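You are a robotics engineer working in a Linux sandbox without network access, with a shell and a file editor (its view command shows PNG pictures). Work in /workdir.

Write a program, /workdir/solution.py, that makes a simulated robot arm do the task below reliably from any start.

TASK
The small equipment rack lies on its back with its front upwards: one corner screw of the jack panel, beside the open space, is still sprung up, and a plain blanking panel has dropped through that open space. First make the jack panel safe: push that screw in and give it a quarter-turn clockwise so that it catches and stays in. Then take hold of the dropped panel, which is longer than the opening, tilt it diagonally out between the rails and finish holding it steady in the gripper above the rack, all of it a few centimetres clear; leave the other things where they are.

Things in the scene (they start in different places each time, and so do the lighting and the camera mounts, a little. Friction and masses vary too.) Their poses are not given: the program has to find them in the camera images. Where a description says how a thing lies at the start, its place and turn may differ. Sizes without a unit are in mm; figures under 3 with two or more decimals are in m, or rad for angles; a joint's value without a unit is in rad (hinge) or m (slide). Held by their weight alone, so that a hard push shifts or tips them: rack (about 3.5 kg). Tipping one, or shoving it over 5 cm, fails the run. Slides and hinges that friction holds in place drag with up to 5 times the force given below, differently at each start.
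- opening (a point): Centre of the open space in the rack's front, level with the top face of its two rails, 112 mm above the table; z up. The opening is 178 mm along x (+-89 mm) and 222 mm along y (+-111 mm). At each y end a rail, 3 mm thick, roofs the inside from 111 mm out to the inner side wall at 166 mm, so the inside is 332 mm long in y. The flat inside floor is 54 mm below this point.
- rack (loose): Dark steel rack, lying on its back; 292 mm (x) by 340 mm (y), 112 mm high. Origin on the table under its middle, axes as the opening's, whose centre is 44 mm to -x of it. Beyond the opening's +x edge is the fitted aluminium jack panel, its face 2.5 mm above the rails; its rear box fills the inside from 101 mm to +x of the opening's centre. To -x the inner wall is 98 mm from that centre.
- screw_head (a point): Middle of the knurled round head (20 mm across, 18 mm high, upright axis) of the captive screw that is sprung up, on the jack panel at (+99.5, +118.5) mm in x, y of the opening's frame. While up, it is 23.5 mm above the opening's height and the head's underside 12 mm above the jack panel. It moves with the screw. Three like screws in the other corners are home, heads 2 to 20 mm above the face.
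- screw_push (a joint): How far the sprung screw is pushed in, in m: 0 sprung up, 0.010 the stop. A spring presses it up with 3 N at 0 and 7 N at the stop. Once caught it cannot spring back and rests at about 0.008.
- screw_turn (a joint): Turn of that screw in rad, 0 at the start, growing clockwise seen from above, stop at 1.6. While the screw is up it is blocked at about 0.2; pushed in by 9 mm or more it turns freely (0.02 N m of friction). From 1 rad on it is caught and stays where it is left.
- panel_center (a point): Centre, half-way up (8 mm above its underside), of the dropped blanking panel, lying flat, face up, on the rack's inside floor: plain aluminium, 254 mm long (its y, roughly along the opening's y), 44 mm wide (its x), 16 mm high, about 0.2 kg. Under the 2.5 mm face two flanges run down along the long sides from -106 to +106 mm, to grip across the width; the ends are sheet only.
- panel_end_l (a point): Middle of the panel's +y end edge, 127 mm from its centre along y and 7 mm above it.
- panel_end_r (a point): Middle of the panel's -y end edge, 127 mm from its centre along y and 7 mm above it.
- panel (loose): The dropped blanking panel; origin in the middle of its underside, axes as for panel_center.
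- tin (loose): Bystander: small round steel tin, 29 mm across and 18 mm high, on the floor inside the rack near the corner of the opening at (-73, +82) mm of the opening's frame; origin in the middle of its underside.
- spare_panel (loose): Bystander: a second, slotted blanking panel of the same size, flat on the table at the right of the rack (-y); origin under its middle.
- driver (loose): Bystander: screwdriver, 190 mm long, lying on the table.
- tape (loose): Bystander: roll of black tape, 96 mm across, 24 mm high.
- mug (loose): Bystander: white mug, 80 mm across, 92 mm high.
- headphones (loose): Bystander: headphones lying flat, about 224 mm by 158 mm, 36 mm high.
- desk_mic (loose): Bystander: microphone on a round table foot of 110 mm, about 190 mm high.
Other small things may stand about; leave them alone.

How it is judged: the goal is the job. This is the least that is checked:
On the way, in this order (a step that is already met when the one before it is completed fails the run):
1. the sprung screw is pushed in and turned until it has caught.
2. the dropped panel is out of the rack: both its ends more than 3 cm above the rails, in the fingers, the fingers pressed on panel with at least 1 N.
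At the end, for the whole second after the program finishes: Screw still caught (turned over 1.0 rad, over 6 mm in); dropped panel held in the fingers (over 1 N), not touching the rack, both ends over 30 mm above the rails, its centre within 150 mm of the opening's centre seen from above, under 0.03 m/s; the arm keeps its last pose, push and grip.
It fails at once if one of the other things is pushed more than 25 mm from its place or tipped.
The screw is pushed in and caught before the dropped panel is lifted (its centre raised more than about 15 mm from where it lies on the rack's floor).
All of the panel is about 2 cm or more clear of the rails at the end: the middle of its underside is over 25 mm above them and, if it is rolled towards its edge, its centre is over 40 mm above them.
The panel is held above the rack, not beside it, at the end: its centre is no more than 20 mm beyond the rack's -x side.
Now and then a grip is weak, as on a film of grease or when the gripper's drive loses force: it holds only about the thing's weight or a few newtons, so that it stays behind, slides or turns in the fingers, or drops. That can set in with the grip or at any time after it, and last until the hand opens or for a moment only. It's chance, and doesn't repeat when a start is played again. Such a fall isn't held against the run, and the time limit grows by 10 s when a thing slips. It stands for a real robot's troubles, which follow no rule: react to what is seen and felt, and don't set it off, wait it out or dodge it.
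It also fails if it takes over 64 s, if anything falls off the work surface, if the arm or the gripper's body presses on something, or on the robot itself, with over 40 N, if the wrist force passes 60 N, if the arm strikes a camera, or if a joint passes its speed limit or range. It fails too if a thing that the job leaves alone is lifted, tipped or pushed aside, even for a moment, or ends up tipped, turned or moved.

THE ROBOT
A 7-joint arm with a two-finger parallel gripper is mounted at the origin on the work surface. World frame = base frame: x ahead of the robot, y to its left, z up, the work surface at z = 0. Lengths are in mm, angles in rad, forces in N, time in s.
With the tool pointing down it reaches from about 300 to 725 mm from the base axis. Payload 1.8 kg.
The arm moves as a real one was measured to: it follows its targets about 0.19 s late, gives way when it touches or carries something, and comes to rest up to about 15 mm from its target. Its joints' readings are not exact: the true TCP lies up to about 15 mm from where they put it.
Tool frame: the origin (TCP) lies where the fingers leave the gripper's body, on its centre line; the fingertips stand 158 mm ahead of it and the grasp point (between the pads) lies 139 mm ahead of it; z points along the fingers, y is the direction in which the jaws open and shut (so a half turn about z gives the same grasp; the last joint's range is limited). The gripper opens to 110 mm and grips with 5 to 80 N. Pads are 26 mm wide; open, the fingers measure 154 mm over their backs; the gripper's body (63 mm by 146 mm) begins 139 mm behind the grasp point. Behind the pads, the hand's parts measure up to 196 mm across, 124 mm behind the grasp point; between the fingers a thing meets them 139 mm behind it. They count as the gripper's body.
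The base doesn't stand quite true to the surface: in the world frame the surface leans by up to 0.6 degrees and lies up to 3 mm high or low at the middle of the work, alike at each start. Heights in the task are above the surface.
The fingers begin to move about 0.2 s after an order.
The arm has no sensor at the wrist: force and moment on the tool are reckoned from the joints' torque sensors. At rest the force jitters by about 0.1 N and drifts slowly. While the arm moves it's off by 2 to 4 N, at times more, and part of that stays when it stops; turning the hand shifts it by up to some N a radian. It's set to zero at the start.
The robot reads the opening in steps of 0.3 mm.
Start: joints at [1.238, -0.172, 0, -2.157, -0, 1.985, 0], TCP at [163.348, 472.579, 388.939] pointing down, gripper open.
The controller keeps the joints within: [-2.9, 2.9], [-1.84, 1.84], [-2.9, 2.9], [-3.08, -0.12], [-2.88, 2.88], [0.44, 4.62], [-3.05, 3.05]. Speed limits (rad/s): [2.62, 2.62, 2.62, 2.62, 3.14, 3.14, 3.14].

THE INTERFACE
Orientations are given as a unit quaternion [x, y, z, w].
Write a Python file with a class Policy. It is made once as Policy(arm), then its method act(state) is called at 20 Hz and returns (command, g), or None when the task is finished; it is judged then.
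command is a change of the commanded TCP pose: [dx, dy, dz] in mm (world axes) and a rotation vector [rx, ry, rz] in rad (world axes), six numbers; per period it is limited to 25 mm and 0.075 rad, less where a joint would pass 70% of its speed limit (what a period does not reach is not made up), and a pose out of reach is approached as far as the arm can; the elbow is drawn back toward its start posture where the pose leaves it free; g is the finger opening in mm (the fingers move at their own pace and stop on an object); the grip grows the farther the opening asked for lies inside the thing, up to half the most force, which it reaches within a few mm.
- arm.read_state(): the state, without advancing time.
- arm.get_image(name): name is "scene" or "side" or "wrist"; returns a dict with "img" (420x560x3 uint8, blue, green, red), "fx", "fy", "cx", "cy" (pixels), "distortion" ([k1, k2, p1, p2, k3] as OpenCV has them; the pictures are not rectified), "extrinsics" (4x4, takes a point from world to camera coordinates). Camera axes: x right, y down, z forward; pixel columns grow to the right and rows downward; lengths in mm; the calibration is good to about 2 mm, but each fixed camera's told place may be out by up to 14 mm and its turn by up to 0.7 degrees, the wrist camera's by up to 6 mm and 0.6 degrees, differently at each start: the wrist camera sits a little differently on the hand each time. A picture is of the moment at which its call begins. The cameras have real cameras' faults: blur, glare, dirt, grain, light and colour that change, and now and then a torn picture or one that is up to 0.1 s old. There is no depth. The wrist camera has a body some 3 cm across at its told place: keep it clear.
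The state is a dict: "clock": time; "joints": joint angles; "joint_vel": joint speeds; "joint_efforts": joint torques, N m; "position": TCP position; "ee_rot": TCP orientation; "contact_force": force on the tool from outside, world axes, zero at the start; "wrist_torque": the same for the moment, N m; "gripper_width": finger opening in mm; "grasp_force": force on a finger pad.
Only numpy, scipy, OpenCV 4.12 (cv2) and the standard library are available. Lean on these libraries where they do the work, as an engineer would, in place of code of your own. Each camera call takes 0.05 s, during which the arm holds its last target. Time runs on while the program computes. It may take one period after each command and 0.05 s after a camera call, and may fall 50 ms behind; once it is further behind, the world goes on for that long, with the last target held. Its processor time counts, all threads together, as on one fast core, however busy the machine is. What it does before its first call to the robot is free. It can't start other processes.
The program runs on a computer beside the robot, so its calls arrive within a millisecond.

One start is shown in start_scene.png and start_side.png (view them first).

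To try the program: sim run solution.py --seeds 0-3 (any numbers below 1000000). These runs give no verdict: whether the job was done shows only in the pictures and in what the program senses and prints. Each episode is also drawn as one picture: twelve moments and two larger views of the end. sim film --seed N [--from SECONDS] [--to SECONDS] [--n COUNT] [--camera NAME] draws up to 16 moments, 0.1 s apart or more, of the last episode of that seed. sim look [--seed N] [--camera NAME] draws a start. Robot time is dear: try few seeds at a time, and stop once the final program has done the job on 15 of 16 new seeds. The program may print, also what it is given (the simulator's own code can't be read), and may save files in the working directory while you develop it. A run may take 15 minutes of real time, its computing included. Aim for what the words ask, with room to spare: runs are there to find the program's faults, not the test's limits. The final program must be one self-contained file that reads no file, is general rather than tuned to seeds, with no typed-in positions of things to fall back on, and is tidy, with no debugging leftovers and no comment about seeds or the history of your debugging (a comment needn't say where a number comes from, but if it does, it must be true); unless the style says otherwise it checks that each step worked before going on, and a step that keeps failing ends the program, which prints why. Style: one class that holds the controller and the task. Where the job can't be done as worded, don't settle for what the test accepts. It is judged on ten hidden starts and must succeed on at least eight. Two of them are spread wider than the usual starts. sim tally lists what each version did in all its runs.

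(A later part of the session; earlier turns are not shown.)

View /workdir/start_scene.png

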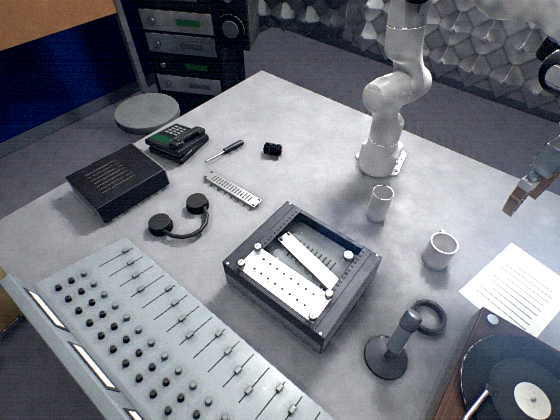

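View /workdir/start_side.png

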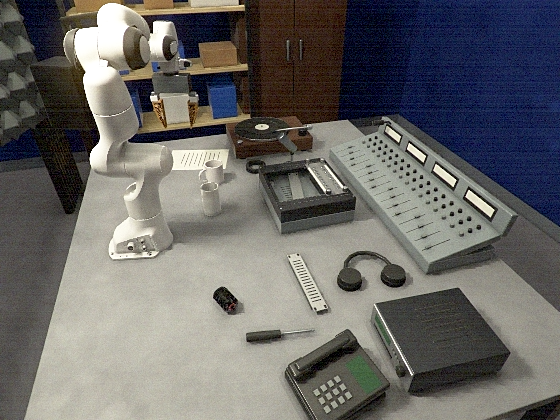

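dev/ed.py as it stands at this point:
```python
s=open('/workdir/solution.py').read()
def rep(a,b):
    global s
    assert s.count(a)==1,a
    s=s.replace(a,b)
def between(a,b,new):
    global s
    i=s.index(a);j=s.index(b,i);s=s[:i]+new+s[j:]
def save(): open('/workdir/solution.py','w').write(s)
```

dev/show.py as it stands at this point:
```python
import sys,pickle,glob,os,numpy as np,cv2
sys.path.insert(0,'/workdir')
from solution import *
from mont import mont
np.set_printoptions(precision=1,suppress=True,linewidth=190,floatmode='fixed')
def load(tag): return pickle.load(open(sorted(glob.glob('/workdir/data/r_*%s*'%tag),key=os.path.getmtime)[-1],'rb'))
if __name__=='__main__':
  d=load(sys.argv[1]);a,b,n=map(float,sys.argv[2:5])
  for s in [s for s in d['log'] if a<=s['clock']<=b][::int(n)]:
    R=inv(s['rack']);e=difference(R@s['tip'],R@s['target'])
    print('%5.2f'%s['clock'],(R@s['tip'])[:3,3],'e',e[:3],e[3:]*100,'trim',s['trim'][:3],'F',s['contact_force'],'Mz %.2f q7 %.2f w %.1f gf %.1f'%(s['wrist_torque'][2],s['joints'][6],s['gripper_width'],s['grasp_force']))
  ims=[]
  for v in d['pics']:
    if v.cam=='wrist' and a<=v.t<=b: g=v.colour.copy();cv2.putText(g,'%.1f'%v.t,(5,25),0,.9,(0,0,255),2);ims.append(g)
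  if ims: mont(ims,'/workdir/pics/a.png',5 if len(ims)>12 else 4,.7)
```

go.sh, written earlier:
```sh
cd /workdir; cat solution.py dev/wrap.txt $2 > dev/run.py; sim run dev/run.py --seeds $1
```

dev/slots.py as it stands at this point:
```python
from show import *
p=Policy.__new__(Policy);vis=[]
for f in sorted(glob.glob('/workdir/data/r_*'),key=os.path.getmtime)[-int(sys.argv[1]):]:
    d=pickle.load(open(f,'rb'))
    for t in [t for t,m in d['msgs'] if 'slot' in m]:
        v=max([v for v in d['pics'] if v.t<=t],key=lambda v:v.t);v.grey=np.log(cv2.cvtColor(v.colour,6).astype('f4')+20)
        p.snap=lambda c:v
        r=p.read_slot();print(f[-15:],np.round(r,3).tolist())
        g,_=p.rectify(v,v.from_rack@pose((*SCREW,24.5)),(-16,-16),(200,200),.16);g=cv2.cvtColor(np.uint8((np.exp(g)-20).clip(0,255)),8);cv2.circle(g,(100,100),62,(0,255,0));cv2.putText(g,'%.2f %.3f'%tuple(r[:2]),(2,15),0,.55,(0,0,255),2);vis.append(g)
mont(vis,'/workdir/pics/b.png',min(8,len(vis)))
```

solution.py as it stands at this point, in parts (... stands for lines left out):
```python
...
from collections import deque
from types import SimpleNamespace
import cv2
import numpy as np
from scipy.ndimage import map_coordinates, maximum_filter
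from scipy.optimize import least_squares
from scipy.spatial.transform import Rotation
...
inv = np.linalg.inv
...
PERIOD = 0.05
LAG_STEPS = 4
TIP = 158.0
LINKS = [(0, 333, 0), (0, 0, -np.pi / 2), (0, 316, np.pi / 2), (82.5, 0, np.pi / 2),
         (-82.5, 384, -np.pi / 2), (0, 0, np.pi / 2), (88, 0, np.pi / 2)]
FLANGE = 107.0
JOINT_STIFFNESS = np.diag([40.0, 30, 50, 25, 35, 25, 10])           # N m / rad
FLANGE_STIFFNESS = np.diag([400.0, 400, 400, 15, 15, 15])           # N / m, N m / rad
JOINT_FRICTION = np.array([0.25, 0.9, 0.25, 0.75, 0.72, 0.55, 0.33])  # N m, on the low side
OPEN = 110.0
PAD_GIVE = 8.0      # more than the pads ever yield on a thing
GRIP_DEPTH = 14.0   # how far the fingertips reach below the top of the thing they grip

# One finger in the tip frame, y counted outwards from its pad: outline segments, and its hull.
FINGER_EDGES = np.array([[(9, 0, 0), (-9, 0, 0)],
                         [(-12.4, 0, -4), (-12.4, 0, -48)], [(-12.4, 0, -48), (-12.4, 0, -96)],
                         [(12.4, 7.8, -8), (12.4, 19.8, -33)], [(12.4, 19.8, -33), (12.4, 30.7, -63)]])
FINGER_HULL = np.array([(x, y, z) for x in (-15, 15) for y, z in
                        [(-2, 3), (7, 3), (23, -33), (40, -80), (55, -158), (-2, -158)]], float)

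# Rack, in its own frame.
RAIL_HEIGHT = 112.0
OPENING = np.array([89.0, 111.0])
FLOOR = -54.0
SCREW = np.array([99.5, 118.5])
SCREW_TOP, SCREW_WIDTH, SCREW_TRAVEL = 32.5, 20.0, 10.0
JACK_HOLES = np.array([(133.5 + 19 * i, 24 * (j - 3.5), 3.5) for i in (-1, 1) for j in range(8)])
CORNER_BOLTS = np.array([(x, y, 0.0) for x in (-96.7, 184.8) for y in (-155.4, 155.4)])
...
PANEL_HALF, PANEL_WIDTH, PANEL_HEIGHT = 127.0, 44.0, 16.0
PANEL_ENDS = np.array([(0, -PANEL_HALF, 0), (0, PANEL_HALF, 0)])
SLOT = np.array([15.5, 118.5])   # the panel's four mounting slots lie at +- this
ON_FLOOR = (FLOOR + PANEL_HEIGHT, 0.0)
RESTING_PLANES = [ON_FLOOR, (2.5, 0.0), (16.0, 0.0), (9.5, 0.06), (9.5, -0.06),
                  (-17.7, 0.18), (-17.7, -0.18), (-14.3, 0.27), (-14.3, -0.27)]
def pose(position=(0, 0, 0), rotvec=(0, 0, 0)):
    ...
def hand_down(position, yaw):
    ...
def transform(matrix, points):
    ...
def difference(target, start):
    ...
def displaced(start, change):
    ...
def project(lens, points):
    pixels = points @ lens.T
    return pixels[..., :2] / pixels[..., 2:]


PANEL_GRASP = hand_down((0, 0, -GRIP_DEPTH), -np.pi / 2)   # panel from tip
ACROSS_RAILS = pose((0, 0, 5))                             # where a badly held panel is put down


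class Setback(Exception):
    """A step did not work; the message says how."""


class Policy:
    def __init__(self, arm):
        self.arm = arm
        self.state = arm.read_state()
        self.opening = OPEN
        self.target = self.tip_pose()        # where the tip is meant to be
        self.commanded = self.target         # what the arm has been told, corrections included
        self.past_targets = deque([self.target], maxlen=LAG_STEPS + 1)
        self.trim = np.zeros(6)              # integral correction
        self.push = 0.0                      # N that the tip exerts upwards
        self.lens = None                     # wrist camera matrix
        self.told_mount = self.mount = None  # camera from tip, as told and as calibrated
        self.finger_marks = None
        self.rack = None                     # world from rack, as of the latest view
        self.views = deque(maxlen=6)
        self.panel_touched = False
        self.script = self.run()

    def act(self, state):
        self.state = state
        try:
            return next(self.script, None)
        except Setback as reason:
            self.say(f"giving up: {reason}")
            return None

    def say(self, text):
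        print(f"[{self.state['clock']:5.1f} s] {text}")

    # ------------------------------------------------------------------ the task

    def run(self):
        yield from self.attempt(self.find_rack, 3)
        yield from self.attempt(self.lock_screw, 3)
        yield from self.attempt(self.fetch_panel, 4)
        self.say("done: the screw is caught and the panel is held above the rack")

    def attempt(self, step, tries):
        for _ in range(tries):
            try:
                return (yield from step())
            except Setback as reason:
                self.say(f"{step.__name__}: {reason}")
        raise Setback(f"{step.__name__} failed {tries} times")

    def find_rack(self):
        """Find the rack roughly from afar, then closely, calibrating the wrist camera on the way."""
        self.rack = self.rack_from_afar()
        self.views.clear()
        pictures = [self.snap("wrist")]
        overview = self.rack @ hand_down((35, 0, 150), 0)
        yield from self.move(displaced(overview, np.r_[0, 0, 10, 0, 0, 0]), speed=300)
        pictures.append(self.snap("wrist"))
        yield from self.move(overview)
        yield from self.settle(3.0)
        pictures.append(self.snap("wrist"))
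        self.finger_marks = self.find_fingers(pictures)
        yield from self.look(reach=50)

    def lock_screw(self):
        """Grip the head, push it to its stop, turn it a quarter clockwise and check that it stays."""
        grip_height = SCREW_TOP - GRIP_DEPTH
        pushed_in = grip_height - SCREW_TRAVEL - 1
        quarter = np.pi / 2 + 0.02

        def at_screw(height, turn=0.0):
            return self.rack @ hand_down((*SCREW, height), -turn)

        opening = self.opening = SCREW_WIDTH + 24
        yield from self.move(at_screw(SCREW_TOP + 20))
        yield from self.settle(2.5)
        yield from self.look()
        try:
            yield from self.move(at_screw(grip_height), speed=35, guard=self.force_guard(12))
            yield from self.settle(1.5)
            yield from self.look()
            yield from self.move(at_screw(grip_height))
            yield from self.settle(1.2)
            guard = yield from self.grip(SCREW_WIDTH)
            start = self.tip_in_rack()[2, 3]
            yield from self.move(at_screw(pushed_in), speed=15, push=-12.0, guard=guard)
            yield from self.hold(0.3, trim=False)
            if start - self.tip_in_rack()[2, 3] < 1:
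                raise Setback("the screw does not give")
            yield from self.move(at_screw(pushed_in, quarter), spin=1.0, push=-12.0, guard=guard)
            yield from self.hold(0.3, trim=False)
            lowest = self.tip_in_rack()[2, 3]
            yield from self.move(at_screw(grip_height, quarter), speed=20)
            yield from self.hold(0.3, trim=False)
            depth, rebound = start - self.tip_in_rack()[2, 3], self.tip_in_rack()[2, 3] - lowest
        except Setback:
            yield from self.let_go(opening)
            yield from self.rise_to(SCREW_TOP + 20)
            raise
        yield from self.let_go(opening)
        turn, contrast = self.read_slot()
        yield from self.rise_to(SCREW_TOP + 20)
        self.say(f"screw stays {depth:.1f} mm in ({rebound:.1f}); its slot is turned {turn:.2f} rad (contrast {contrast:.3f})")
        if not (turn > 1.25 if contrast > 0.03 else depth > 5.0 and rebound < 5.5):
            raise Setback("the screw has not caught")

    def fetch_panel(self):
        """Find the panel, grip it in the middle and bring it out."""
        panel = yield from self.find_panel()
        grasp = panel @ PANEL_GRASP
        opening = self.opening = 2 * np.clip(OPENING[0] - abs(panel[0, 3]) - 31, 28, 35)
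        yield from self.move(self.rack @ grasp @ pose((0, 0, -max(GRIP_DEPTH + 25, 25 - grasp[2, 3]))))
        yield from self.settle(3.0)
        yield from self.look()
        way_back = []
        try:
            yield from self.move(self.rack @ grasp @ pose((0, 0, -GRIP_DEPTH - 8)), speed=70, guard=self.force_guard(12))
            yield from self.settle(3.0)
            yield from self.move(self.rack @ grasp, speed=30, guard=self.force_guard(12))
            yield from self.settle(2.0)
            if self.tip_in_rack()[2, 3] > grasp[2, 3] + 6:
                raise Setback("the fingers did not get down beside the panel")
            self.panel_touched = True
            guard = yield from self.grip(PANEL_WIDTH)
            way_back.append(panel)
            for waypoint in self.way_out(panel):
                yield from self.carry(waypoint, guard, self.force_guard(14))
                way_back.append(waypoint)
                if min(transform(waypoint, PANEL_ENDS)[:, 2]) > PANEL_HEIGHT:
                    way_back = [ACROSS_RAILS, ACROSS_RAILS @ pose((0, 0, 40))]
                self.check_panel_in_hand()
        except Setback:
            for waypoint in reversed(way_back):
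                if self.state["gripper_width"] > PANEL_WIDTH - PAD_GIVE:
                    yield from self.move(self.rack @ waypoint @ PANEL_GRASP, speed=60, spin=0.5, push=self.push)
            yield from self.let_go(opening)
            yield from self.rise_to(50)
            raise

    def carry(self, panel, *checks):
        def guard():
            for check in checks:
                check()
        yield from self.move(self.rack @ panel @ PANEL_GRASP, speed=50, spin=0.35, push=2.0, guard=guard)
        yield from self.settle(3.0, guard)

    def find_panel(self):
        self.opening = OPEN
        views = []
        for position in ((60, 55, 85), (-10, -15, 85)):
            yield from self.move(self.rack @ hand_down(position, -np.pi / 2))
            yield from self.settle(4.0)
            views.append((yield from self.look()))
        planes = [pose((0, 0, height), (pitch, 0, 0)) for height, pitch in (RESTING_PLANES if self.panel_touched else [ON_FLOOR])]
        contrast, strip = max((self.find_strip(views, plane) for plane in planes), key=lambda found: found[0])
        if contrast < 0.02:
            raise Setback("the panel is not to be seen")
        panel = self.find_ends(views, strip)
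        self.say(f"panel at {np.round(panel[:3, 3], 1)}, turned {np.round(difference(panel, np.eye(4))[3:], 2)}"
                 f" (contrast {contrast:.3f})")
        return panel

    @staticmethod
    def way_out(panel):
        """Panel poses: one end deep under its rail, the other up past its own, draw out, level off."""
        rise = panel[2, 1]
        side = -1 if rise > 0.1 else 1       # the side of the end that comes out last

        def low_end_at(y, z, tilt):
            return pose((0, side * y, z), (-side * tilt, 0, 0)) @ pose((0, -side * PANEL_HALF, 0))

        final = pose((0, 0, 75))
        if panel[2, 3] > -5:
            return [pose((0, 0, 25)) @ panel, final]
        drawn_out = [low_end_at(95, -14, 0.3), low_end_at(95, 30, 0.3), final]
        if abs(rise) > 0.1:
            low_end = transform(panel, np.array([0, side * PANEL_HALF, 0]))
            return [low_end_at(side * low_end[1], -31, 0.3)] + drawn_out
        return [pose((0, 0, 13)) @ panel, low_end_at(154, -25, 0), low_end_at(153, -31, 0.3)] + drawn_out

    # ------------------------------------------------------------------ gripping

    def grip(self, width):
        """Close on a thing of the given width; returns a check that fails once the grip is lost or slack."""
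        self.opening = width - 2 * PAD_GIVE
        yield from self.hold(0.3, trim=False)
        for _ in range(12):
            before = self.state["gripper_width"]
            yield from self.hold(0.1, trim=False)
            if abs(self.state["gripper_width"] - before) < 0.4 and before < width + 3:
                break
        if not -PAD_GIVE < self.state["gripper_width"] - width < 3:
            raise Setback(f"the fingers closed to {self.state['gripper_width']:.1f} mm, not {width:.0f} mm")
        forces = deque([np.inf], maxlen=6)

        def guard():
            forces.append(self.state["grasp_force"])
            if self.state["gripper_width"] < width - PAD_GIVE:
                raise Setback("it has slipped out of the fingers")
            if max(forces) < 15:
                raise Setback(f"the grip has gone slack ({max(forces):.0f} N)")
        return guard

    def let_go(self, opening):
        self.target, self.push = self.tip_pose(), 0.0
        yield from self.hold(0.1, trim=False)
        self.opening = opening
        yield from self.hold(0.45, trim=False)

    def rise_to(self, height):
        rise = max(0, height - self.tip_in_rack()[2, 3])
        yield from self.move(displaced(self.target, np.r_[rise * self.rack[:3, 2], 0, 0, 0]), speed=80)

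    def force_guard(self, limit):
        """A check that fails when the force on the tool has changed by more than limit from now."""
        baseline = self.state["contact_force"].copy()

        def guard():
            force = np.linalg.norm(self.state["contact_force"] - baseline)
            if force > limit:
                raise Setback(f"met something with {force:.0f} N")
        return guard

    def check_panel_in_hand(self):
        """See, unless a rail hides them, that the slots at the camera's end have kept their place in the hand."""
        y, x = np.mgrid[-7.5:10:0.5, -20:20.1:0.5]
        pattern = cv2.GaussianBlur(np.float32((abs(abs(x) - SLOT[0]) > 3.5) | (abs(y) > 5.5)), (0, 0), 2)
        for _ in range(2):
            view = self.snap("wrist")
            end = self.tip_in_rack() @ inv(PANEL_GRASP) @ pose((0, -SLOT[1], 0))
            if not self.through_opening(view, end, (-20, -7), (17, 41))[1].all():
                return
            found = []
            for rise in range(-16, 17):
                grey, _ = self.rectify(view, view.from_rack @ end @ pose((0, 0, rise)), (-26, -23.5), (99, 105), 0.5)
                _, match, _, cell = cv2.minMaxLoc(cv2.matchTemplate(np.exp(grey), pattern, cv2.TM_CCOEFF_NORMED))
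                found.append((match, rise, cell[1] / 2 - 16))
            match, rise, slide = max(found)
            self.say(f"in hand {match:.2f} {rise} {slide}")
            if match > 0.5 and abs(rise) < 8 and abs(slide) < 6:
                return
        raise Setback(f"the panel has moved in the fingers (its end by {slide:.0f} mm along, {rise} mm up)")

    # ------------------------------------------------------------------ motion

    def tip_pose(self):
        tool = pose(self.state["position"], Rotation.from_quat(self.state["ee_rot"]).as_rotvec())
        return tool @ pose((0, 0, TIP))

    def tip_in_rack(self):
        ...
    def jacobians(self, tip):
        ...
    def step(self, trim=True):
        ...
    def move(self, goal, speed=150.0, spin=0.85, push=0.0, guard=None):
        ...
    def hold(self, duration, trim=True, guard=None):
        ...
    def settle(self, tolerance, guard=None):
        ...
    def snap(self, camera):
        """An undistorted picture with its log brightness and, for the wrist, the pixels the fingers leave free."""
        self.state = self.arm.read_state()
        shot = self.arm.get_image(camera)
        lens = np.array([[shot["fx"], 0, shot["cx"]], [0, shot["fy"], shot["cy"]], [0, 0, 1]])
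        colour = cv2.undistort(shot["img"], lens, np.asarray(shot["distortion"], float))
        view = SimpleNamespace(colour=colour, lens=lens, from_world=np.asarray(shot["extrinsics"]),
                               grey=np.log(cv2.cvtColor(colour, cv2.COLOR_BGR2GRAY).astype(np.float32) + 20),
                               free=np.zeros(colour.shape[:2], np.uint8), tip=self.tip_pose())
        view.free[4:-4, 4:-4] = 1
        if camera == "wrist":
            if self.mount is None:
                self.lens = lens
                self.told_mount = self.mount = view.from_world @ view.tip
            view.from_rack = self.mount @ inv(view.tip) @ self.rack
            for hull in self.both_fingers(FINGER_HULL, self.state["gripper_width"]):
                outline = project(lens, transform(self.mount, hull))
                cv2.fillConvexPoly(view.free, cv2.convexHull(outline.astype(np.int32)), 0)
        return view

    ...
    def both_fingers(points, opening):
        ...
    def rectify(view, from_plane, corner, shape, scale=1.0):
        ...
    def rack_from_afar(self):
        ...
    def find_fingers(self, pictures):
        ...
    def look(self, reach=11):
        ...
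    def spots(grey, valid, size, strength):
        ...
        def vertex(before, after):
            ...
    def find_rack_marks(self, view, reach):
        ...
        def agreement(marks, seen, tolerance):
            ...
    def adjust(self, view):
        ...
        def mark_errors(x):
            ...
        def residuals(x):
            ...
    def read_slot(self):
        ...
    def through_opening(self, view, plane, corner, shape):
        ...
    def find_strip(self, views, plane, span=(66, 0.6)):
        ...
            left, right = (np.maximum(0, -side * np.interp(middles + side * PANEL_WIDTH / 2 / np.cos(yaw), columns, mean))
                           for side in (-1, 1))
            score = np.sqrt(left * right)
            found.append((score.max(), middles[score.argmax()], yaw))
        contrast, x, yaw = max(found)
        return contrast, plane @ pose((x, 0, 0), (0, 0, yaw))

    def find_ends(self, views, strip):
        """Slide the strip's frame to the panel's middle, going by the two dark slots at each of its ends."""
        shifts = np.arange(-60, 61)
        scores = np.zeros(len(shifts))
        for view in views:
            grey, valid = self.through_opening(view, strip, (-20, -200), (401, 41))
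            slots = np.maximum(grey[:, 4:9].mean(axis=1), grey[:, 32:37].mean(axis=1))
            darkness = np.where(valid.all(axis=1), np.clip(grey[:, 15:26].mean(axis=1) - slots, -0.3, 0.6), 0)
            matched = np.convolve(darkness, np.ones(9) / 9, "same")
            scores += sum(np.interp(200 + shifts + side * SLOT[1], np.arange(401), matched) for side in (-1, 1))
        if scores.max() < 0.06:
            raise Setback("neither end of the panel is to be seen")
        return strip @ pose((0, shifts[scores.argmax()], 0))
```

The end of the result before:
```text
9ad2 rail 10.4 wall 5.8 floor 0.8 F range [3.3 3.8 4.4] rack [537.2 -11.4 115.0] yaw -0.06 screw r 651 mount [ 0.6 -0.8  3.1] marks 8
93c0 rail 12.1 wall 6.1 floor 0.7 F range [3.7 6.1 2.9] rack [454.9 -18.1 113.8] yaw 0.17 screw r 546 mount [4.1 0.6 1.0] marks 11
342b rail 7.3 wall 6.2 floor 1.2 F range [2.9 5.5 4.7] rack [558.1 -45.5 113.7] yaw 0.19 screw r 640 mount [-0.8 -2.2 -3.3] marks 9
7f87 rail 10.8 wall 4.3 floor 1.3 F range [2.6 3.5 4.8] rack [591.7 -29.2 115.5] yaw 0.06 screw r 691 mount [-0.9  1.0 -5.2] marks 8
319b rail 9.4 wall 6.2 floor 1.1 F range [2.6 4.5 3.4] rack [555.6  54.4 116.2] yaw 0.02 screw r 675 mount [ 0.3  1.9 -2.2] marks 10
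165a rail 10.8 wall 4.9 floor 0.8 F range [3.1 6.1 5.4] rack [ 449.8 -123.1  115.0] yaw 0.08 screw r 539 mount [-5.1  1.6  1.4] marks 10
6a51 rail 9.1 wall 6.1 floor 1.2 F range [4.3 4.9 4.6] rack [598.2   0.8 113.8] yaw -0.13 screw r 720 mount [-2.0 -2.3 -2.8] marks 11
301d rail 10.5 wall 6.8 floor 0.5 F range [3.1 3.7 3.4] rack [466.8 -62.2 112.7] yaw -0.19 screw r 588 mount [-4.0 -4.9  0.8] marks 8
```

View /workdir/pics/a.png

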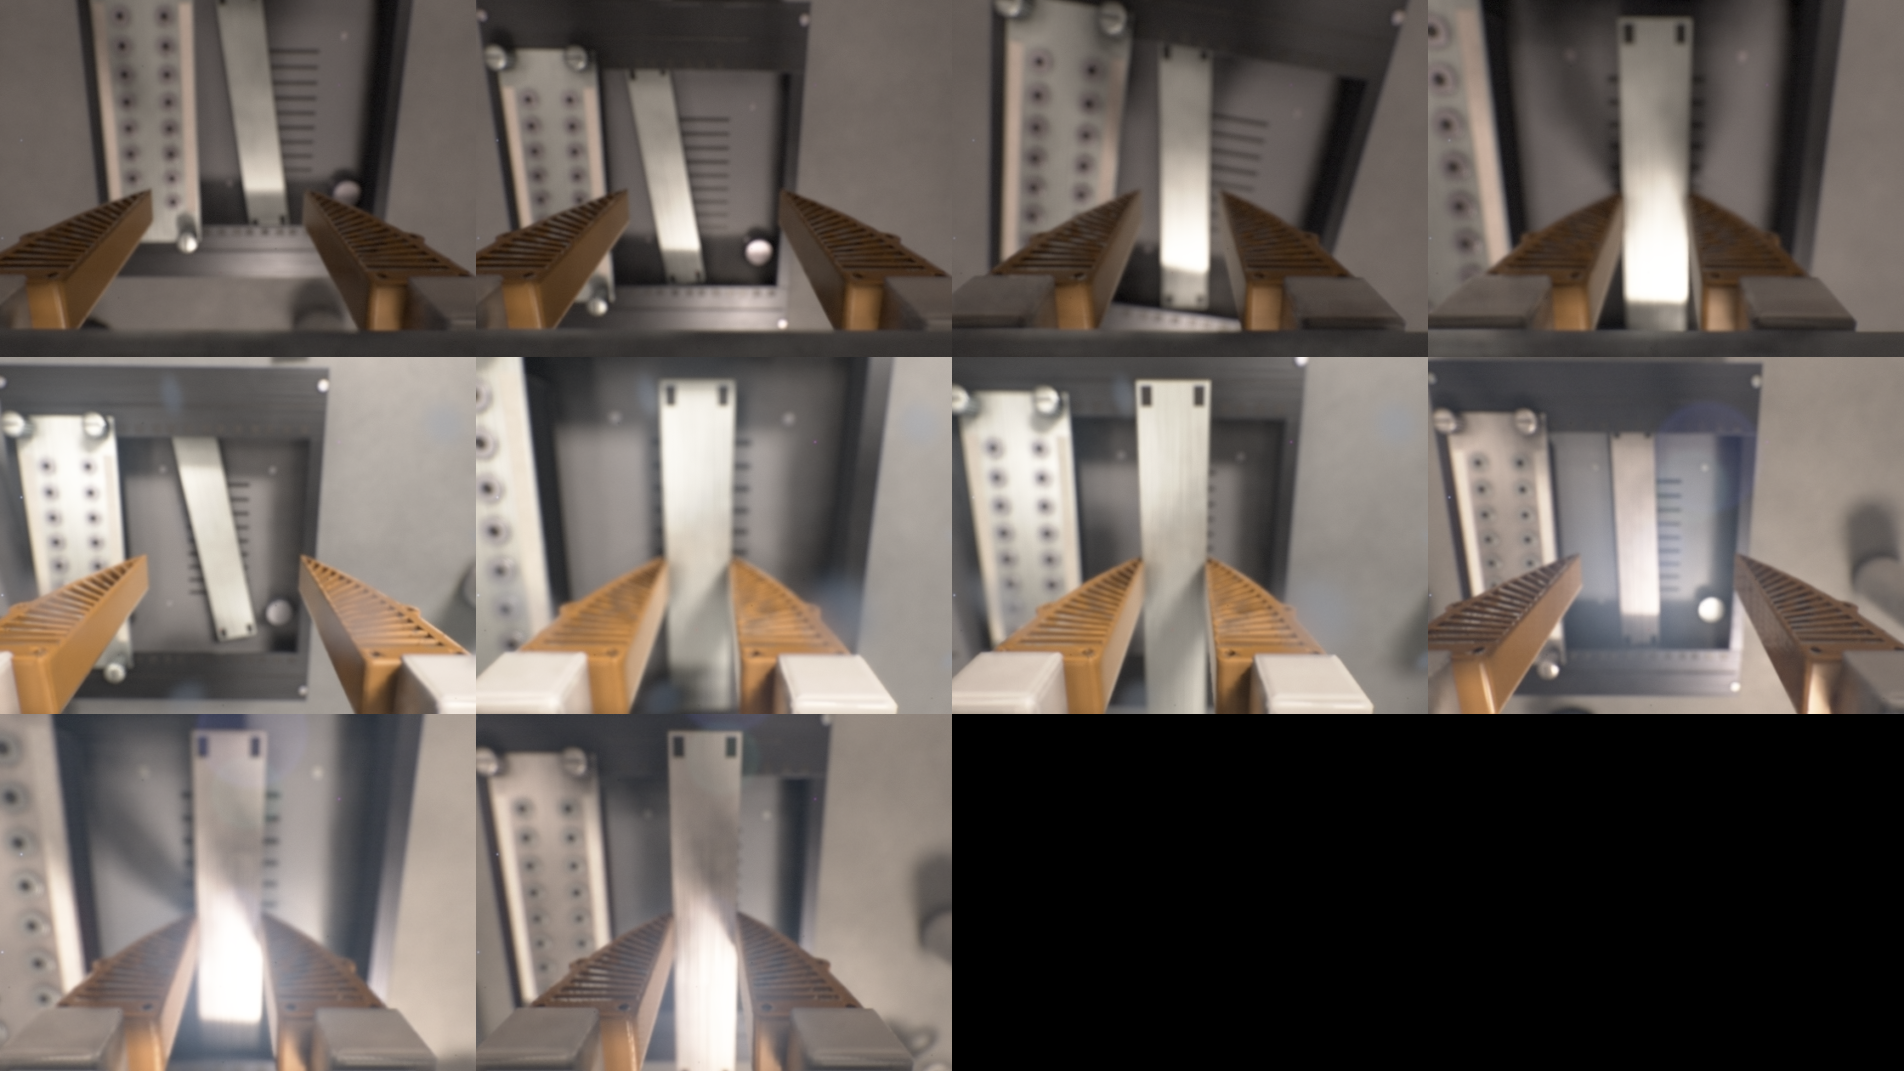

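```bash
cd /workdir/dev; python3 - <<'E'
from ed import *
between("    def find_ends","\0" if 0 else "        if scores.max() < 0.06",'''    def find_ends(self, views, strip):
        """Slide the strip's frame to the panel's middle, going by the two dark slots at each of its ends."""
        shifts, rows = np.arange(-70, 70, 0.5), np.arange(-210, 211)
        outward = abs(rows - shifts[:, None]) - SLOT[1]
        pattern = (abs(outward) < 5.5) / 11 - (abs(outward + 11) < 5.5) / 11
        scores = 0
        for view in views:
            grey, valid = self.through_opening(view, strip, (-20, rows[0]), (len(rows), 41))
            slots = np.maximum(grey[:, 4:9].mean(axis=1), grey[:, 32:37].mean(axis=1))
            scores = scores + pattern @ (np.clip(grey[:, 15:26].mean(axis=1) - slots, -0.3, 0.6) * valid.all(axis=1))
''')
rep("FINGER_HULL = ","PALM_HULL = np.array([(x, y, -TIP) for x in (-34, 34) for y in (-75, 75)])\nFINGER_HULL = ")
rep('for hull in self.both_fingers(FINGER_HULL, self.state["gripper_width"]):','for hull in (PALM_HULL, *self.both_fingers(FINGER_HULL, self.state["gripper_width"])):')
rep('''        panel = yield from self.find_panel()
        grasp = panel @ PANEL_GRASP
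''','''        panel, views = yield from self.find_panel()
        grasp = panel @ PANEL_GRASP
''')
rep('''        yield from self.look()
        way_back = []''','''        panel = self.find_ends([*views, (yield from self.look())], panel)
        grasp = panel @ PANEL_GRASP
        way_back = []''')
rep("        return panel\n","        return panel, views\n")
rep("low_end_at(154, -25, 0), low_end_at(153, -31, 0.3)","low_end_at(153, -25, 0), low_end_at(148, -31, 0.3)")
rep("low_end_at(95, -14, 0.3), low_end_at(95, 30, 0.3)","low_end_at(92, -14, 0.3), low_end_at(92, 30, 0.3)")
save()
E
cat > t12.py <<'E'
from show import *
p=Policy.__new__(Policy);R={}
for f in sorted(glob.glob('/workdir/data/r_*'),key=os.path.getmtime)[-8:]:
    d=pickle.load(open(f,'rb'))
    for v in d['pics']: v.grey=np.log(cv2.cvtColor(v.colour,6).astype('f4')+20)
    t=[t for t,m in d['msgs'] if 'panel at' in m][0];W=[v for v in d['pics'] if v.cam=='wrist'];k=max(i for i,v in enumerate(W) if v.t<=t)
    c,st=p.find_strip(W[k-1:k+1],pose((0,0,-38)))
    print(f[-8:-4],[m[:30] for t,m in d['msgs'] if 'panel at' in m or 'in hand' in m][:3:2],p.find_ends(W[k-1:k+1],st)[1,3].round(1),p.find_ends(W[k-1:k+2],st)[1,3].round(1),'min gf',min(s['grasp_force'] for s in d['log'] if s['push']!=0))
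    for name,(hx,y0,fn) in dict(a=(20,-7.5,np.exp),b=(18.5,-4,np.exp),c=(17,-4,np.exp),d=(18.5,-4,lambda g:g),e=(19.5,-4,lambda g:g)).items():
      y, x = np.mgrid[-12:14:0.5, -25:25.1:0.5]
      pat = cv2.GaussianBlur(np.float32((abs(abs(x) - SLOT[0]) > 3.5) | (abs(y) > 5.5)), (0, 0), 2)[(y[:,0]>=y0)&(y[:,0]<10)][:,abs(x[0])<=hx]
      o=[]
      for v in W[-5:]:
        end=d['mount']@inv(PANEL_GRASP)@pose((0,-SLOT[1],0));found=[]
        for rise in range(-16,17):
            g,_=p.rectify(v,end@pose((0,0,rise)),(-26,y0-16),(99,105),.5);_,m,_,c=cv2.minMaxLoc(cv2.matchTemplate(fn(g),pat,cv2.TM_CCOEFF_NORMED));found.append((m,rise,c[1]/2-16))
        o.append(max(found))
      R.setdefault(name,[]).append(o)
for n,o in R.items():
    o=np.array(o);print(n,'match min %.2f'%o[...,0].min(),'rise',o[...,1].min(),o[...,1].mean(),o[...,1].max(),o[...,1].std(1).mean().round(2),'slide',o[...,2].mean(1))
E
python3 t12.py
```

```text
9ad2 ['panel at [-11.7   7.  -38. ], ', 'in hand 0.96 -3 1.0'] 6.5 6.5 min gf 39.97577380388975
93c0 ['panel at [ 32.9   2.  -38. ], ', 'in hand 0.96 0 5.0'] 3.5 3.5 min gf 39.9927781149745
342b ['panel at [ -4.2 -10.  -38. ], ', 'in hand 0.94 0 1.5'] -10.5 -11.5 min gf 39.98775037005544
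7f87 ['panel at [ 14.5 -11.  -38. ], ', 'in hand 0.95 -1 2.0'] -12.5 -12.5 min gf 39.992902502417564
319b ['panel at [ 12.8   5.  -38. ], ', 'in hand 0.95 -1 1.0'] 4.5 4.5 min gf 39.977828208357096
165a ['panel at [  6.1  12.  -38. ], ', 'in hand 0.96 -2 1.0'] 11.5 10.5 min gf 39.94244758039713
6a51 ['panel at [  1.7 -10.8 -38. ], ', 'in hand 0.95 1 2.5'] -11.3 -11.3 min gf 39.991372441872954
301d ['panel at [ 13.4  -6.9 -38. ], ', 'in hand 0.93 -2 0.0'] -7.4 -7.4 min gf 39.97332204133272
a match min 0.78 rise -7.0 -0.325 2.0 1.21 slide [1.1 5.0 1.6 1.9 1.0 1.1 2.3 0.5]
b match min 0.92 rise -2.0 2.1 5.0 0.94 slide [1.5 5.0 1.6 1.9 1.2 1.2 2.4 0.8]
c match min 0.93 rise 1.0 9.05 12.0 1.04 slide [2.5 6.4 2.9 3.0 1.8 2.2 3.5 1.9]
d match min 0.90 rise -1.0 1.825 5.0 0.75 slide [1.0 4.9 1.5 1.9 1.1 0.9 2.2 0.7]
e match min 0.89 rise -2.0 0.775 3.0 0.56 slide [0.9 4.9 1.5 1.7 1.1 0.9 2.0 0.1]
```

```bash
cd /workdir/dev; python3 show.py 93c0 15.9 21 2
```

View /workdir/pics/a.png

```text
15.93 [33.9  2.1 20.9] e [ 1.0  0.1 -4.1] [-0.4  0.2  0.1] trim [2.1 1.9 4.5] F [ 2.1 -3.8 -0.4] Mz -0.77 q7 1.23 w 56.0 gf 0.0
16.02 [34.8  2.1 23.7] e [ 1.8  0.1 -1.3] [-0.4 -0.2  0.2] trim [1.8 1.9 4.8] F [ 2.4 -4.2 -0.7] Mz -0.83 q7 1.23 w 56.0 gf 0.0
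16.12 [34.7  2.2 25.5] e [1.7 0.2 0.5] [-0.3 -0.3  0.2] trim [1.5 1.8 4.8] F [ 2.5 -3.9 -0.8] Mz -0.91 q7 1.23 w 56.0 gf 0.0
16.23 [34.6  1.9 26.4] e [ 1.6 -0.0  1.4] [-0.3 -0.4  0.1] trim [1.3 1.8 4.6] F [ 2.7 -4.2 -1.1] Mz -0.96 q7 1.23 w 56.0 gf 0.0
16.38 [35.4 -0.1 27.2] e [ 1.6 -0.5  2.3] [-0.3 -0.4  0.0] trim [1.0 1.8 4.4] F [ 2.8 -4.1 -1.5] Mz -0.97 q7 1.23 w 56.0 gf 0.0
16.48 [35.4 -0.1 27.2] e [ 1.7 -0.7  7.2] [-0.3 -0.4 -0.0] trim [1.0 1.8 4.4] F [ 3.2 -4.3 -1.1] Mz -1.03 q7 1.23 w 56.0 gf 0.0
16.57 [35.1  0.3 26.7] e [ 1.5 -0.6 16.3] [-0.2 -0.2 -0.0] trim [1.0 1.8 4.4] F [ 3.6 -4.0 -0.4] Mz -1.07 q7 1.23 w 56.0 gf 0.0
16.68 [34.9  0.7 24.0] e [ 1.5 -0.5 26.1] [-0.1 -0.1 -0.0] trim [1.0 1.8 4.4] F [ 3.2 -3.5  1.2] Mz -0.96 q7 1.23 w 56.0 gf 0.0
16.77 [34.9  1.1 17.3] e [ 1.7 -0.5 32.0] [-0.1 -0.2 -0.0] trim [1.0 1.8 4.4] F [ 2.7 -5.3  2.9] Mz -1.10 q7 1.23 w 56.0 gf 0.0
16.88 [34.6  1.7  6.5] e [ 1.5 -0.1 30.8] [-0.0 -0.3 -0.0] trim [1.0 1.8 4.4] F [ 2.2 -4.8  3.2] Mz -0.95 q7 1.23 w 56.0 gf 0.0
16.98 [33.7  2.4 -6.6] e [ 0.8  0.4 22.5] [ 0.0 -0.2  0.1] trim [1.0 1.8 4.4] F [ 3.1 -4.1  2.0] Mz -1.01 q7 1.22 w 56.0 gf 0.0
17.07 [ 32.6   2.8 -18.9] e [-0.3  0.8 11.1] [0.0 0.1 0.1] trim [1.0 1.8 4.4] F [ 2.1 -4.6  0.6] Mz -0.90 q7 1.22 w 56.0 gf 0.0
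17.18 [ 31.8   2.7 -27.7] e [-1.2  0.7  2.3] [-0.0  0.4  0.1] trim [1.1 1.7 4.3] F [ 3.0 -4.1  1.3] Mz -1.01 q7 1.22 w 56.0 gf 0.0
17.27 [ 31.7   2.5 -31.6] e [-1.3  0.5 -1.6] [-0.1  0.5  0.1] trim [1.4 1.7 4.4] F [ 3.4 -3.5  0.9] Mz -0.96 q7 1.22 w 56.0 gf 0.0
17.38 [ 32.1   2.2 -31.9] e [-0.9  0.2 -1.9] [-0.1  0.4  0.1] trim [1.5 1.6 4.7] F [ 3.1 -3.3  1.1] Mz -0.88 q7 1.22 w 56.0 gf 0.0
17.48 [ 32.4   2.0 -31.1] e [-0.5 -0.0 -0.7] [-0.1  0.3  0.0] trim [1.6 1.7 5.0] F [ 2.8 -3.3  0.3] Mz -0.84 q7 1.22 w 56.0 gf 0.0
17.57 [ 33.0   1.8 -30.1] e [ 0.1 -0.2  2.6] [-0.2  0.0  0.0] trim [1.6 1.7 5.0] F [ 2.8 -3.6 -0.3] Mz -0.89 q7 1.22 w 56.0 gf 0.0
17.68 [ 33.2   1.7 -29.8] e [ 0.2 -0.2  7.2] [-0.2 -0.0  0.0] trim [1.6 1.7 5.0] F [ 2.3 -3.4 -1.0] Mz -0.83 q7 1.22 w 56.0 gf 0.0
17.77 [ 33.7   1.9 -30.1] e [ 0.8 -0.1 12.3] [-0.1 -0.2 -0.0] trim [1.6 1.7 5.0] F [ 2.6 -3.6 -0.4] Mz -0.86 q7 1.22 w 56.0 gf 0.0
17.88 [ 34.1   2.1 -32.3] e [ 1.2  0.2 15.1] [-0.1 -0.4  0.0] trim [1.6 1.7 5.0] F [ 2.8 -3.9 -0.0] Mz -0.93 q7 1.22 w 56.0 gf 0.0
17.98 [ 33.9   2.2 -36.7] e [ 1.0  0.3 14.0] [-0.1 -0.5  0.1] trim [1.6 1.7 5.0] F [ 3.7 -3.5  0.4] Mz -1.03 q7 1.22 w 56.0 gf 0.0
18.07 [ 33.3   2.2 -42.2] e [0.4 0.2 9.8] [-0.1 -0.4  0.0] trim [1.6 1.7 5.0] F [ 3.6 -4.6 -0.1] Mz -1.16 q7 1.22 w 56.0 gf 0.0
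18.18 [ 32.9   2.1 -47.1] e [-0.1  0.1  4.9] [-0.1 -0.2  0.0] trim [1.6 1.7 4.7] F [ 2.9 -4.4  0.4] Mz -1.04 q7 1.22 w 56.0 gf 0.0
18.27 [ 32.8   2.0 -50.2] e [-0.1  0.0  1.8] [-0.1 -0.1  0.0] trim [1.7 1.7 4.4] F [ 3.0 -4.5  0.9] Mz -1.05 q7 1.22 w 56.0 gf 0.0
18.38 [ 32.8   1.9 -51.5] e [-0.1 -0.1  0.5] [-0.1 -0.0  0.0] trim [1.7 1.7 4.3] F [ 3.1 -4.0  0.8] Mz -0.99 q7 1.22 w 56.0 gf 0.0
18.48 [ 32.8   1.9 -51.7] e [-0.2 -0.1  0.3] [-0.1  0.0  0.0] trim [1.7 1.7 4.2] F [ 3.2 -4.2  1.3] Mz -0.99 q7 1.22 w 56.0 gf 0.0
18.57 [ 32.7   1.8 -51.7] e [-0.2 -0.2  0.3] [-0.1  0.0  0.0] trim [1.7 1.7 4.2] F [ 2.9 -4.1  1.1] Mz -1.00 q7 1.22 w 56.0 gf 0.0
18.68 [ 32.7   1.8 -51.7] e [-0.2 -0.2  0.3] [-0.1  0.0  0.0] trim [1.7 1.7 4.2] F [ 2.9 -4.1  1.2] Mz -0.98 q7 1.22 w 56.0 gf 0.0
18.77 [ 32.7   1.8 -51.7] e [-0.2 -0.2  0.3] [-0.1  0.0  0.0] trim [1.7 1.7 4.2] F [ 3.0 -4.2  0.4] Mz -1.02 q7 1.22 w 41.3 gf 40.0
18.88 [ 32.7   1.8 -51.7] e [-0.2 -0.2 -0.1] [-0.1  0.0  0.0] trim [1.7 1.7 4.2] F [ 2.8 -4.3  0.8] Mz -1.01 q7 1.22 w 41.3 gf 40.0
18.98 [ 32.7   1.8 -51.7] e [-0.2 -0.2 -6.2] [-0.1  0.0 -0.0] trim [1.7 1.7 4.2] F [ 2.9 -4.4  0.6] Mz -1.01 q7 1.22 w 41.3 gf 40.0
19.07 [ 32.7   1.8 -51.6] e [ -0.2  -0.2 -12.1] [-0.1  0.0  0.0] trim [1.7 1.7 4.2] F [ 3.1 -4.3 -1.5] Mz -1.02 q7 1.22 w 41.3 gf 40.0
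19.18 [ 32.3   1.9 -50.0] e [ -0.6  -0.1 -11.0] [-0.1  0.2 -0.0] trim [1.7 1.7 4.2] F [ 2.6 -3.9 -2.7] Mz -0.93 q7 1.22 w 41.3 gf 40.0
19.27 [ 33.3   1.8 -45.4] e [ 0.3 -0.2 -6.4] [-0.1  0.1 -0.0] trim [1.7 1.7 4.7] F [ 2.4 -3.7 -2.6] Mz -0.86 q7 1.22 w 41.3 gf 40.0
19.38 [ 34.5   1.6 -40.7] e [ 1.6 -0.4 -1.7] [-0.1 -0.2 -0.0] trim [1.4 1.7 5.1] F [ 3.8 -3.5 -3.0] Mz -1.01 q7 1.22 w 41.3 gf 40.0
19.48 [ 34.7   1.6 -38.0] e [ 1.8 -0.3  1.0] [-0.1 -0.4 -0.0] trim [1.2 1.7 5.1] F [ 4.0 -4.6 -2.8] Mz -1.20 q7 1.22 w 41.3 gf 40.0
19.57 [ 34.6   1.7 -37.0] e [ 1.7 -0.3  2.0] [-0.1 -0.4  0.0] trim [0.9 1.7 4.8] F [ 4.0 -4.5 -2.4] Mz -1.27 q7 1.22 w 41.3 gf 40.0
19.73 [ 34.5   1.7 -37.1] e [ 2.9 -1.3  1.9] [-0.1 -0.4  0.7] trim [0.6 1.7 4.5] F [ 4.4 -4.6 -2.8] Mz -1.30 q7 1.22 w 41.3 gf 40.0
19.82 [ 34.4   1.7 -37.2] e [ 6.6 -4.1  1.8] [-0.1 -0.4  2.5] trim [0.6 1.7 4.5] F [ 4.6 -4.8 -2.6] Mz -1.30 q7 1.22 w 41.3 gf 40.0
19.93 [ 33.1   2.3 -38.0] e [11.3 -8.1  1.0] [-0.1 -0.2  5.2] trim [0.6 1.7 4.5] F [ 5.0 -5.3 -1.9] Mz -1.38 q7 1.22 w 41.3 gf 40.0
20.02 [ 30.2   4.4 -39.1] e [ 15.5 -11.5  -0.1] [-0.0  0.1  7.4] trim [0.6 1.7 4.5] F [ 5.6 -5.6 -1.4] Mz -1.50 q7 1.24 w 41.3 gf 40.0
20.12 [ 25.6   8.3 -39.9] e [ 17.7 -12.7  -0.9] [0.1 0.4 8.4] trim [0.6 1.7 4.5] F [ 5.0 -4.8 -1.9] Mz -1.33 q7 1.27 w 41.3 gf 40.0
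20.23 [ 19.7  13.4 -40.3] e [ 16.7 -11.4  -1.3] [0.1 0.6 7.9] trim [0.6 1.7 4.5] F [ 4.7 -5.2 -1.9] Mz -1.37 q7 1.31 w 41.3 gf 40.0
20.32 [ 13.0  18.7 -40.3] e [12.5 -7.9 -1.3] [0.1 0.7 6.1] trim [0.6 1.7 4.5] F [ 3.9 -4.7 -2.1] Mz -1.25 q7 1.35 w 41.3 gf 40.0
20.43 [  6.8  23.0 -39.8] e [ 6.8 -4.0 -0.8] [0.0 0.7 3.9] trim [0.6 1.7 4.5] F [ 3.7 -5.1 -2.3] Mz -1.37 q7 1.38 w 41.3 gf 40.0
20.52 [  2.2  25.7 -39.1] e [ 2.2 -1.3 -0.1] [0.0 0.6 2.2] trim [0.2 1.8 4.5] F [ 4.6 -4.7 -2.5] Mz -1.46 q7 1.40 w 41.3 gf 40.0
20.62 [ -0.2  26.5 -38.4] e [-0.2 -0.5  0.6] [0.1 0.4 1.3] trim [0.2 1.9 4.4] F [ 4.8 -5.7 -2.4] Mz -1.53 q7 1.41 w 41.3 gf 40.0
20.73 [ -1.1  26.7 -37.9] e [-1.1 -0.3  1.1] [0.0 0.2 0.8] trim [0.3 2.0 4.3] F [ 4.7 -5.5 -1.9] Mz -1.53 q7 1.41 w 41.3 gf 40.0
20.88 [ -1.0  26.6 -37.9] e [-1.0 -0.4  0.7] [0.4 0.1 0.3] trim [0.5 2.1 4.1] F [ 4.7 -5.5 -2.1] Mz -1.48 q7 1.42 w 41.3 gf 40.0
20.98 [ -0.8  26.6 -37.9] e [-0.8 -0.4 -1.4] [2.3 0.0 0.1] trim [0.5 2.1 4.1] F [ 4.4 -5.5 -1.8] Mz -1.44 q7 1.42 w 41.3 gf 40.0
```

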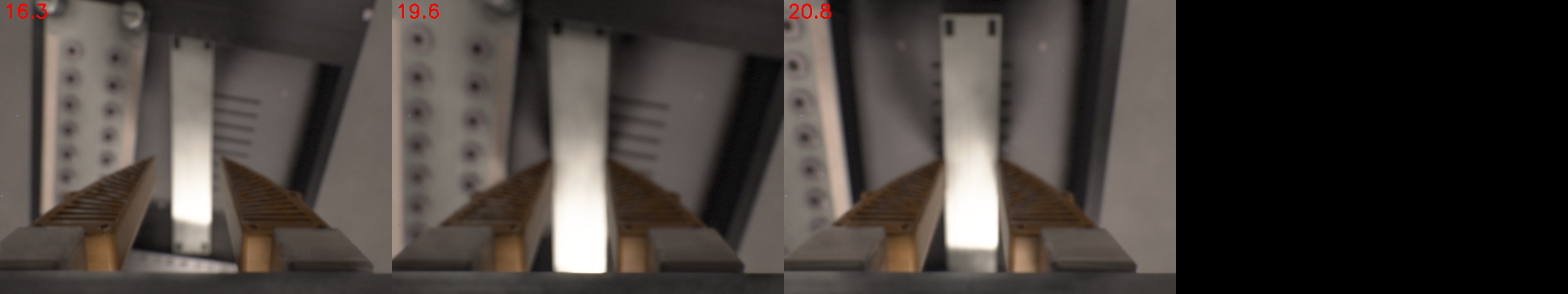

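```bash
cd /workdir/dev; python3 - <<'E'
from ed import *
between("    def check_panel_in_hand","    # ------------------------------------------------------------------ motion",'''    def check_panel_in_hand(self):
        """Follow the slots at the camera's end, unless a rail hides them: note a small shift, fail on a large one."""
        y, x = np.mgrid[-12:10:0.5, -25:25.1:0.5]
        pattern = cv2.GaussianBlur(np.float32((abs(abs(x) - SLOT[0]) > 3.5) | (abs(y) > 5.5)), (0, 0), 2)[16:, 11:-11]
        for _ in range(2):
            view = self.snap("wrist")
            end = self.tip_in_rack() @ inv(self.hold_on_panel) @ pose((0, -SLOT[1], 0))
            if not self.through_opening(view, end, (-20, -7), (17, 41))[1].all():
                return
            found = []
            for rise in range(-16, 17):
                grey, _ = self.rectify(view, view.from_rack @ end @ pose((0, 0, rise)), (-26, -20), (92, 105), 0.5)
                _, match, _, cell = cv2.minMaxLoc(cv2.matchTemplate(grey, pattern, cv2.TM_CCOEFF_NORMED))
                found.append((match, rise, cell[1] / 2 - 16))
            match, rise, slide = max(found)
            self.say(f"in hand {match:.2f} {rise} {slide}")
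            if match > 0.6 and abs(rise) < 8 and abs(slide) < 9:
                self.hold_on_panel = pose((0, -slide, 0)) @ self.hold_on_panel
                return
        raise Setback("the panel has turned or slid in the fingers")

''')
rep("self.panel_touched = True","self.hold_on_panel = PANEL_GRASP")
rep("        self.panel_touched = False\n","        self.hold_on_panel = None            # panel from tip, once the panel has been gripped\n")
rep("(RESTING_PLANES if self.panel_touched else [ON_FLOOR])]","resting]")
rep("        planes = [pose(","        resting = [ON_FLOOR] if self.hold_on_panel is None else RESTING_PLANES\n        planes = [pose(")
rep("self.rack @ waypoint @ PANEL_GRASP","self.rack @ waypoint @ self.hold_on_panel")
rep("self.rack @ panel @ PANEL_GRASP","self.rack @ panel @ self.hold_on_panel")
rep('''            if start - self.tip_in_rack()[2, 3] < 1:
                raise Setback("the screw does not give")
''','''            lowest = self.tip_in_rack()[2, 3]
            if not 1 < start - lowest < SCREW_TRAVEL + 4:
                raise Setback(f"the push went {start - lowest:.0f} mm, not {SCREW_TRAVEL:.0f} mm")
''')
rep('''            lowest = self.tip_in_rack()[2, 3]
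            yield from self.move(at_screw(grip_height, quarter)''','''            yield from self.move(at_screw(grip_height, quarter)''')
save()
E
cat > inj.txt <<'E'
_Q=Policy
class Policy(_Q):
    # development only: fakes a weak grip by overriding the finger order
    def __init__(s,arm):
        super().__init__(arm);s.t0=None;s.done=False
        plans=eval(open('/workdir/dev/plans').read())
        for k,pl in enumerate(plans):
            try: os.close(os.open('/workdir/data/lock%d'%k,os.O_CREAT|os.O_EXCL));break
            except OSError: pass
        s.plan=pl;print('INJECT',pl)
    def act(s,st):
        r=super().act(st)
        if r is None: return r
        what,delay,g,dur=s.plan
        if s.t0 is None and st['grasp_force']>30 and (st['gripper_width']>30)==(what=='panel'): s.t0=st['clock']
        if s.t0 is not None and not s.done and st['clock']>s.t0+delay:
            if st['clock']>s.t0+delay+dur or r[1]>40: s.done=True
            else: return r[0],g
        return r
E
echo "[('panel',1.3,47,.2),('panel',3.2,47,.2),('panel',4.4,47,.2),('panel',5.6,47,.2),('panel',6.9,47,.2),('screw',1.6,22,9),('panel',4.0,43.6,20),('panel',6.3,43.6,20)]" > plans; rm -f ../data/lock*; sh go.sh 12-19 dev/inj.txt | grep -v "in hand 0.9"
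```

```text
seed 12: ran (36.89 s, 1.24 s of it while the program computed)
  peaks (forces smoothed over 0.04 s; joint_speed as a share of its limit): {'wrist_N': 17.0, 'joint_speed': 0.44}
  printed:
    INJECT ('panel', 4.4, 47, 0.2)
    [ 12.0 s] screw stays 7.3 mm in (3.4); its slot is turned 1.56 rad (contrast 0.069)
    [ 14.5 s] panel at [ 22.   -1.5 -38. ], turned [ 0.    0.   -0.02] (contrast 0.084)
    [ 24.4 s] fetch_panel: it has slipped out of the fingers
    [ 26.8 s] panel at [  2.5 -30.4  -5.9], turned [-0.27 -0.   -0.02] (contrast 0.055)
    [ 35.5 s] done: the screw is caught and the panel is held above the rack
    tag 214202_3d39
seed 13: ran (37.93 s, 1.27 s of it while the program computed)
  peaks (forces smoothed over 0.04 s; joint_speed as a share of its limit): {'wrist_N': 16.84, 'joint_speed': 0.44}
  printed:
    INJECT ('panel', 1.3, 47, 0.2)
    [ 12.4 s] screw stays 7.3 mm in (3.4); its slot is turned 1.64 rad (contrast 0.003)
    [ 15.0 s] panel at [  1.6  11.3 -38. ], turned [ 0.    0.   -0.18] (contrast 0.073)
    [ 22.4 s] fetch_panel: it has slipped out of the fingers
    [ 24.8 s] panel at [  2.6  23.5 -38. ], turned [ 0.    0.   -0.02] (contrast 0.066)
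    [ 36.6 s] done: the screw is caught and the panel is held above the rack
    tag 214202_673e
seed 14: ran (39.75 s, 1.25 s of it while the program computed)
  peaks (forces smoothed over 0.04 s; joint_speed as a share of its limit): {'wrist_N': 16.68, 'joint_speed': 0.44}
  printed:
    INJECT ('panel', 3.2, 47, 0.2)
    [ 12.2 s] screw stays 7.3 mm in (3.4); its slot is turned 1.56 rad (contrast 0.049)
    [ 14.9 s] panel at [  1.1   1.5 -38. ], turned [ 0.    0.   -0.05] (contrast 0.081)
    [ 23.9 s] fetch_panel: it has slipped out of the fingers
    [ 26.4 s] panel at [ -0.   19.5 -38. ], turned [0. 0. 0.] (contrast 0.077)
    [ 32.4 s] in hand 0.88 -1 1.5
    [ 38.4 s] done: the screw is caught and the panel is held above the rack
    tag 214202_dcfd
seed 15: ran (39.41 s, 1.26 s of it while the program computed)
  peaks (forces smoothed over 0.04 s; joint_speed as a share of its limit): {'wrist_N': 15.97, 'joint_speed': 0.44}
  printed:
    INJECT ('panel', 5.6, 47, 0.2)
    [ 13.1 s] screw stays 7.3 mm in (3.4); its slot is turned 1.56 rad (contrast 0.113)
    [ 15.8 s] panel at [ 10.7  -8.3 -38. ], turned [ 0.    0.   -0.22] (contrast 0.082)
    [ 21.6 s] in hand 0.82 1 1.0
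    [ 26.7 s] fetch_panel: it has slipped out of the fingers
    [ 29.2 s] panel at [  0.  -14.9 -10.2], turned [-0.27  0.    0.  ] (contrast 0.053)
    [ 38.1 s] in hand 0.88 0 -0.5
    [ 38.1 s] done: the screw is caught and the panel is held above the rack
    tag 214202_b83d
seed 16: ran (39.29 s, 1.29 s of it while the program computed)
  peaks (forces smoothed over 0.04 s; joint_speed as a share of its limit): {'wrist_N': 15.2, 'joint_speed': 0.43}
  printed:
    INJECT ('panel', 6.9, 47, 0.2)
    [ 13.9 s] screw stays 7.3 mm in (3.5); its slot is turned 1.56 rad (contrast 0.123)
    [ 16.6 s] panel at [ 17.2  -9.5 -38. ], turned [0.   0.   0.02] (contrast 0.064)
    [ 28.8 s] fetch_panel: it has slipped out of the fingers
    [ 31.3 s] panel at [ 2.  -1.5  2.5], turned [0. 0. 0.] (contrast 0.076)
    [ 37.9 s] done: the screw is caught and the panel is held above the rack
    tag 214237_d767
seed 17: ran (39.68 s, 0.62 s of it while the program computed)
  peaks (forces smoothed over 0.04 s; joint_speed as a share of its limit): {'wrist_N': 16.43, 'joint_speed': 0.43}
  printed:
    INJECT ('screw', 1.6, 22, 9)
    [ 11.3 s] lock_screw: the grip has gone slack (11 N)
    [ 19.7 s] screw stays 7.5 mm in (3.3); its slot is turned 1.56 rad (contrast 0.059)
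    [ 22.3 s] panel at [  5.8 -12.7 -38. ], turned [ 0.    0.   -0.35] (contrast 0.081)
    [ 24.3 s] fetch_panel: the jack panel's holes are not to be seen
    [ 27.0 s] panel at [  6.2 -11.7 -38. ], turned [ 0.    0.   -0.35] (contrast 0.081)
    [ 29.0 s] fetch_panel: the jack panel's holes are not to be seen
    [ 31.7 s] panel at [  5.8 -12.7 -38. ], turned [ 0.    0.   -0.35] (contrast 0.081)
    [ 33.7 s] fetch_panel: the jack panel's holes are not to be seen
    [ 36.4 s] panel at [  5.9 -11.7 -38. ], turned [ 0.    0.   -0.35] (contrast 0.080)
    [ 38.4 s] fetch_panel: the jack panel's holes are not to be seen
    [ 38.4 s] giving up: fetch_panel failed 4 times
    tag 214239_9dce
seed 18: ran (46.27 s, 3.17 s of it while the program computed)
  peaks (forces smoothed over 0.04 s; joint_speed as a share of its limit): {'wrist_N': 16.47, 'joint_speed': 0.44}
  printed:
    INJECT ('panel', 4.0, 43.6, 20)
    [ 12.6 s] screw stays 7.3 mm in (3.4); its slot is turned 1.64 rad (contrast 0.109)
    [ 15.3 s] panel at [ 11.9  -9.5 -38. ], turned [ 0.    0.   -0.06] (contrast 0.062)
    [ 27.9 s] fetch_panel: the grip has gone slack (5 N)
    [ 30.5 s] panel at [ 10.3 -49.   -0.7], turned [-0.27 -0.01 -0.07] (contrast 0.033)
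    [ 33.8 s] fetch_panel: the jack panel's holes are not to be seen
    [ 36.5 s] panel at [ 10.3 -49.5  -0.6], turned [-0.27 -0.01 -0.07] (contrast 0.033)
    [ 39.4 s] fetch_panel: the jack panel's holes are not to be seen
    [ 42.1 s] panel at [ 10.3 -49.   -0.7], turned [-0.27 -0.01 -0.07] (contrast 0.033)
    [ 45.0 s] fetch_panel: the jack panel's holes are not to be seen
    [ 45.0 s] giving up: fetch_panel failed 4 times
    tag 214239_5d31
seed 19: ran (39.02 s, 1.32 s of it while the program computed)
  peaks (forces smoothed over 0.04 s; joint_speed as a share of its limit): {'wrist_N': 16.7, 'joint_speed': 0.44}
  printed:
    INJECT ('panel', 6.3, 43.6, 20)
    [ 12.6 s] screw stays 7.4 mm in (3.4); its slot is turned 1.56 rad (contrast 0.122)
    [ 15.3 s] panel at [  3.1 -16.5 -38. ], turned [ 0.    0.   -0.06] (contrast 0.078)
    [ 28.5 s] fetch_panel: the grip has gone slack (6 N)
    [ 31.1 s] panel at [-3.1 -4.5  2.5], turned [ 0.    0.   -0.02] (contrast 0.091)
    [ 37.7 s] done: the screw is caught and the panel is held above the rack
    tag 214240_7a1b
seed 12 drawn, picture: /workdir/pics/film_25_12.png
seed 13 drawn, picture: /workdir/pics/film_25_13.png
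seed 14 drawn, picture: /workdir/pics/film_25_14.png
seed 15 drawn, picture: /workdir/pics/film_25_15.png
seed 16 drawn, picture: /workdir/pics/film_25_16.png
seed 17 drawn, picture: /workdir/pics/film_25_17.png
seed 18 drawn, picture: /workdir/pics/film_25_18.png
seed 19 drawn, picture: /workdir/pics/film_25_19.png
8 run
```

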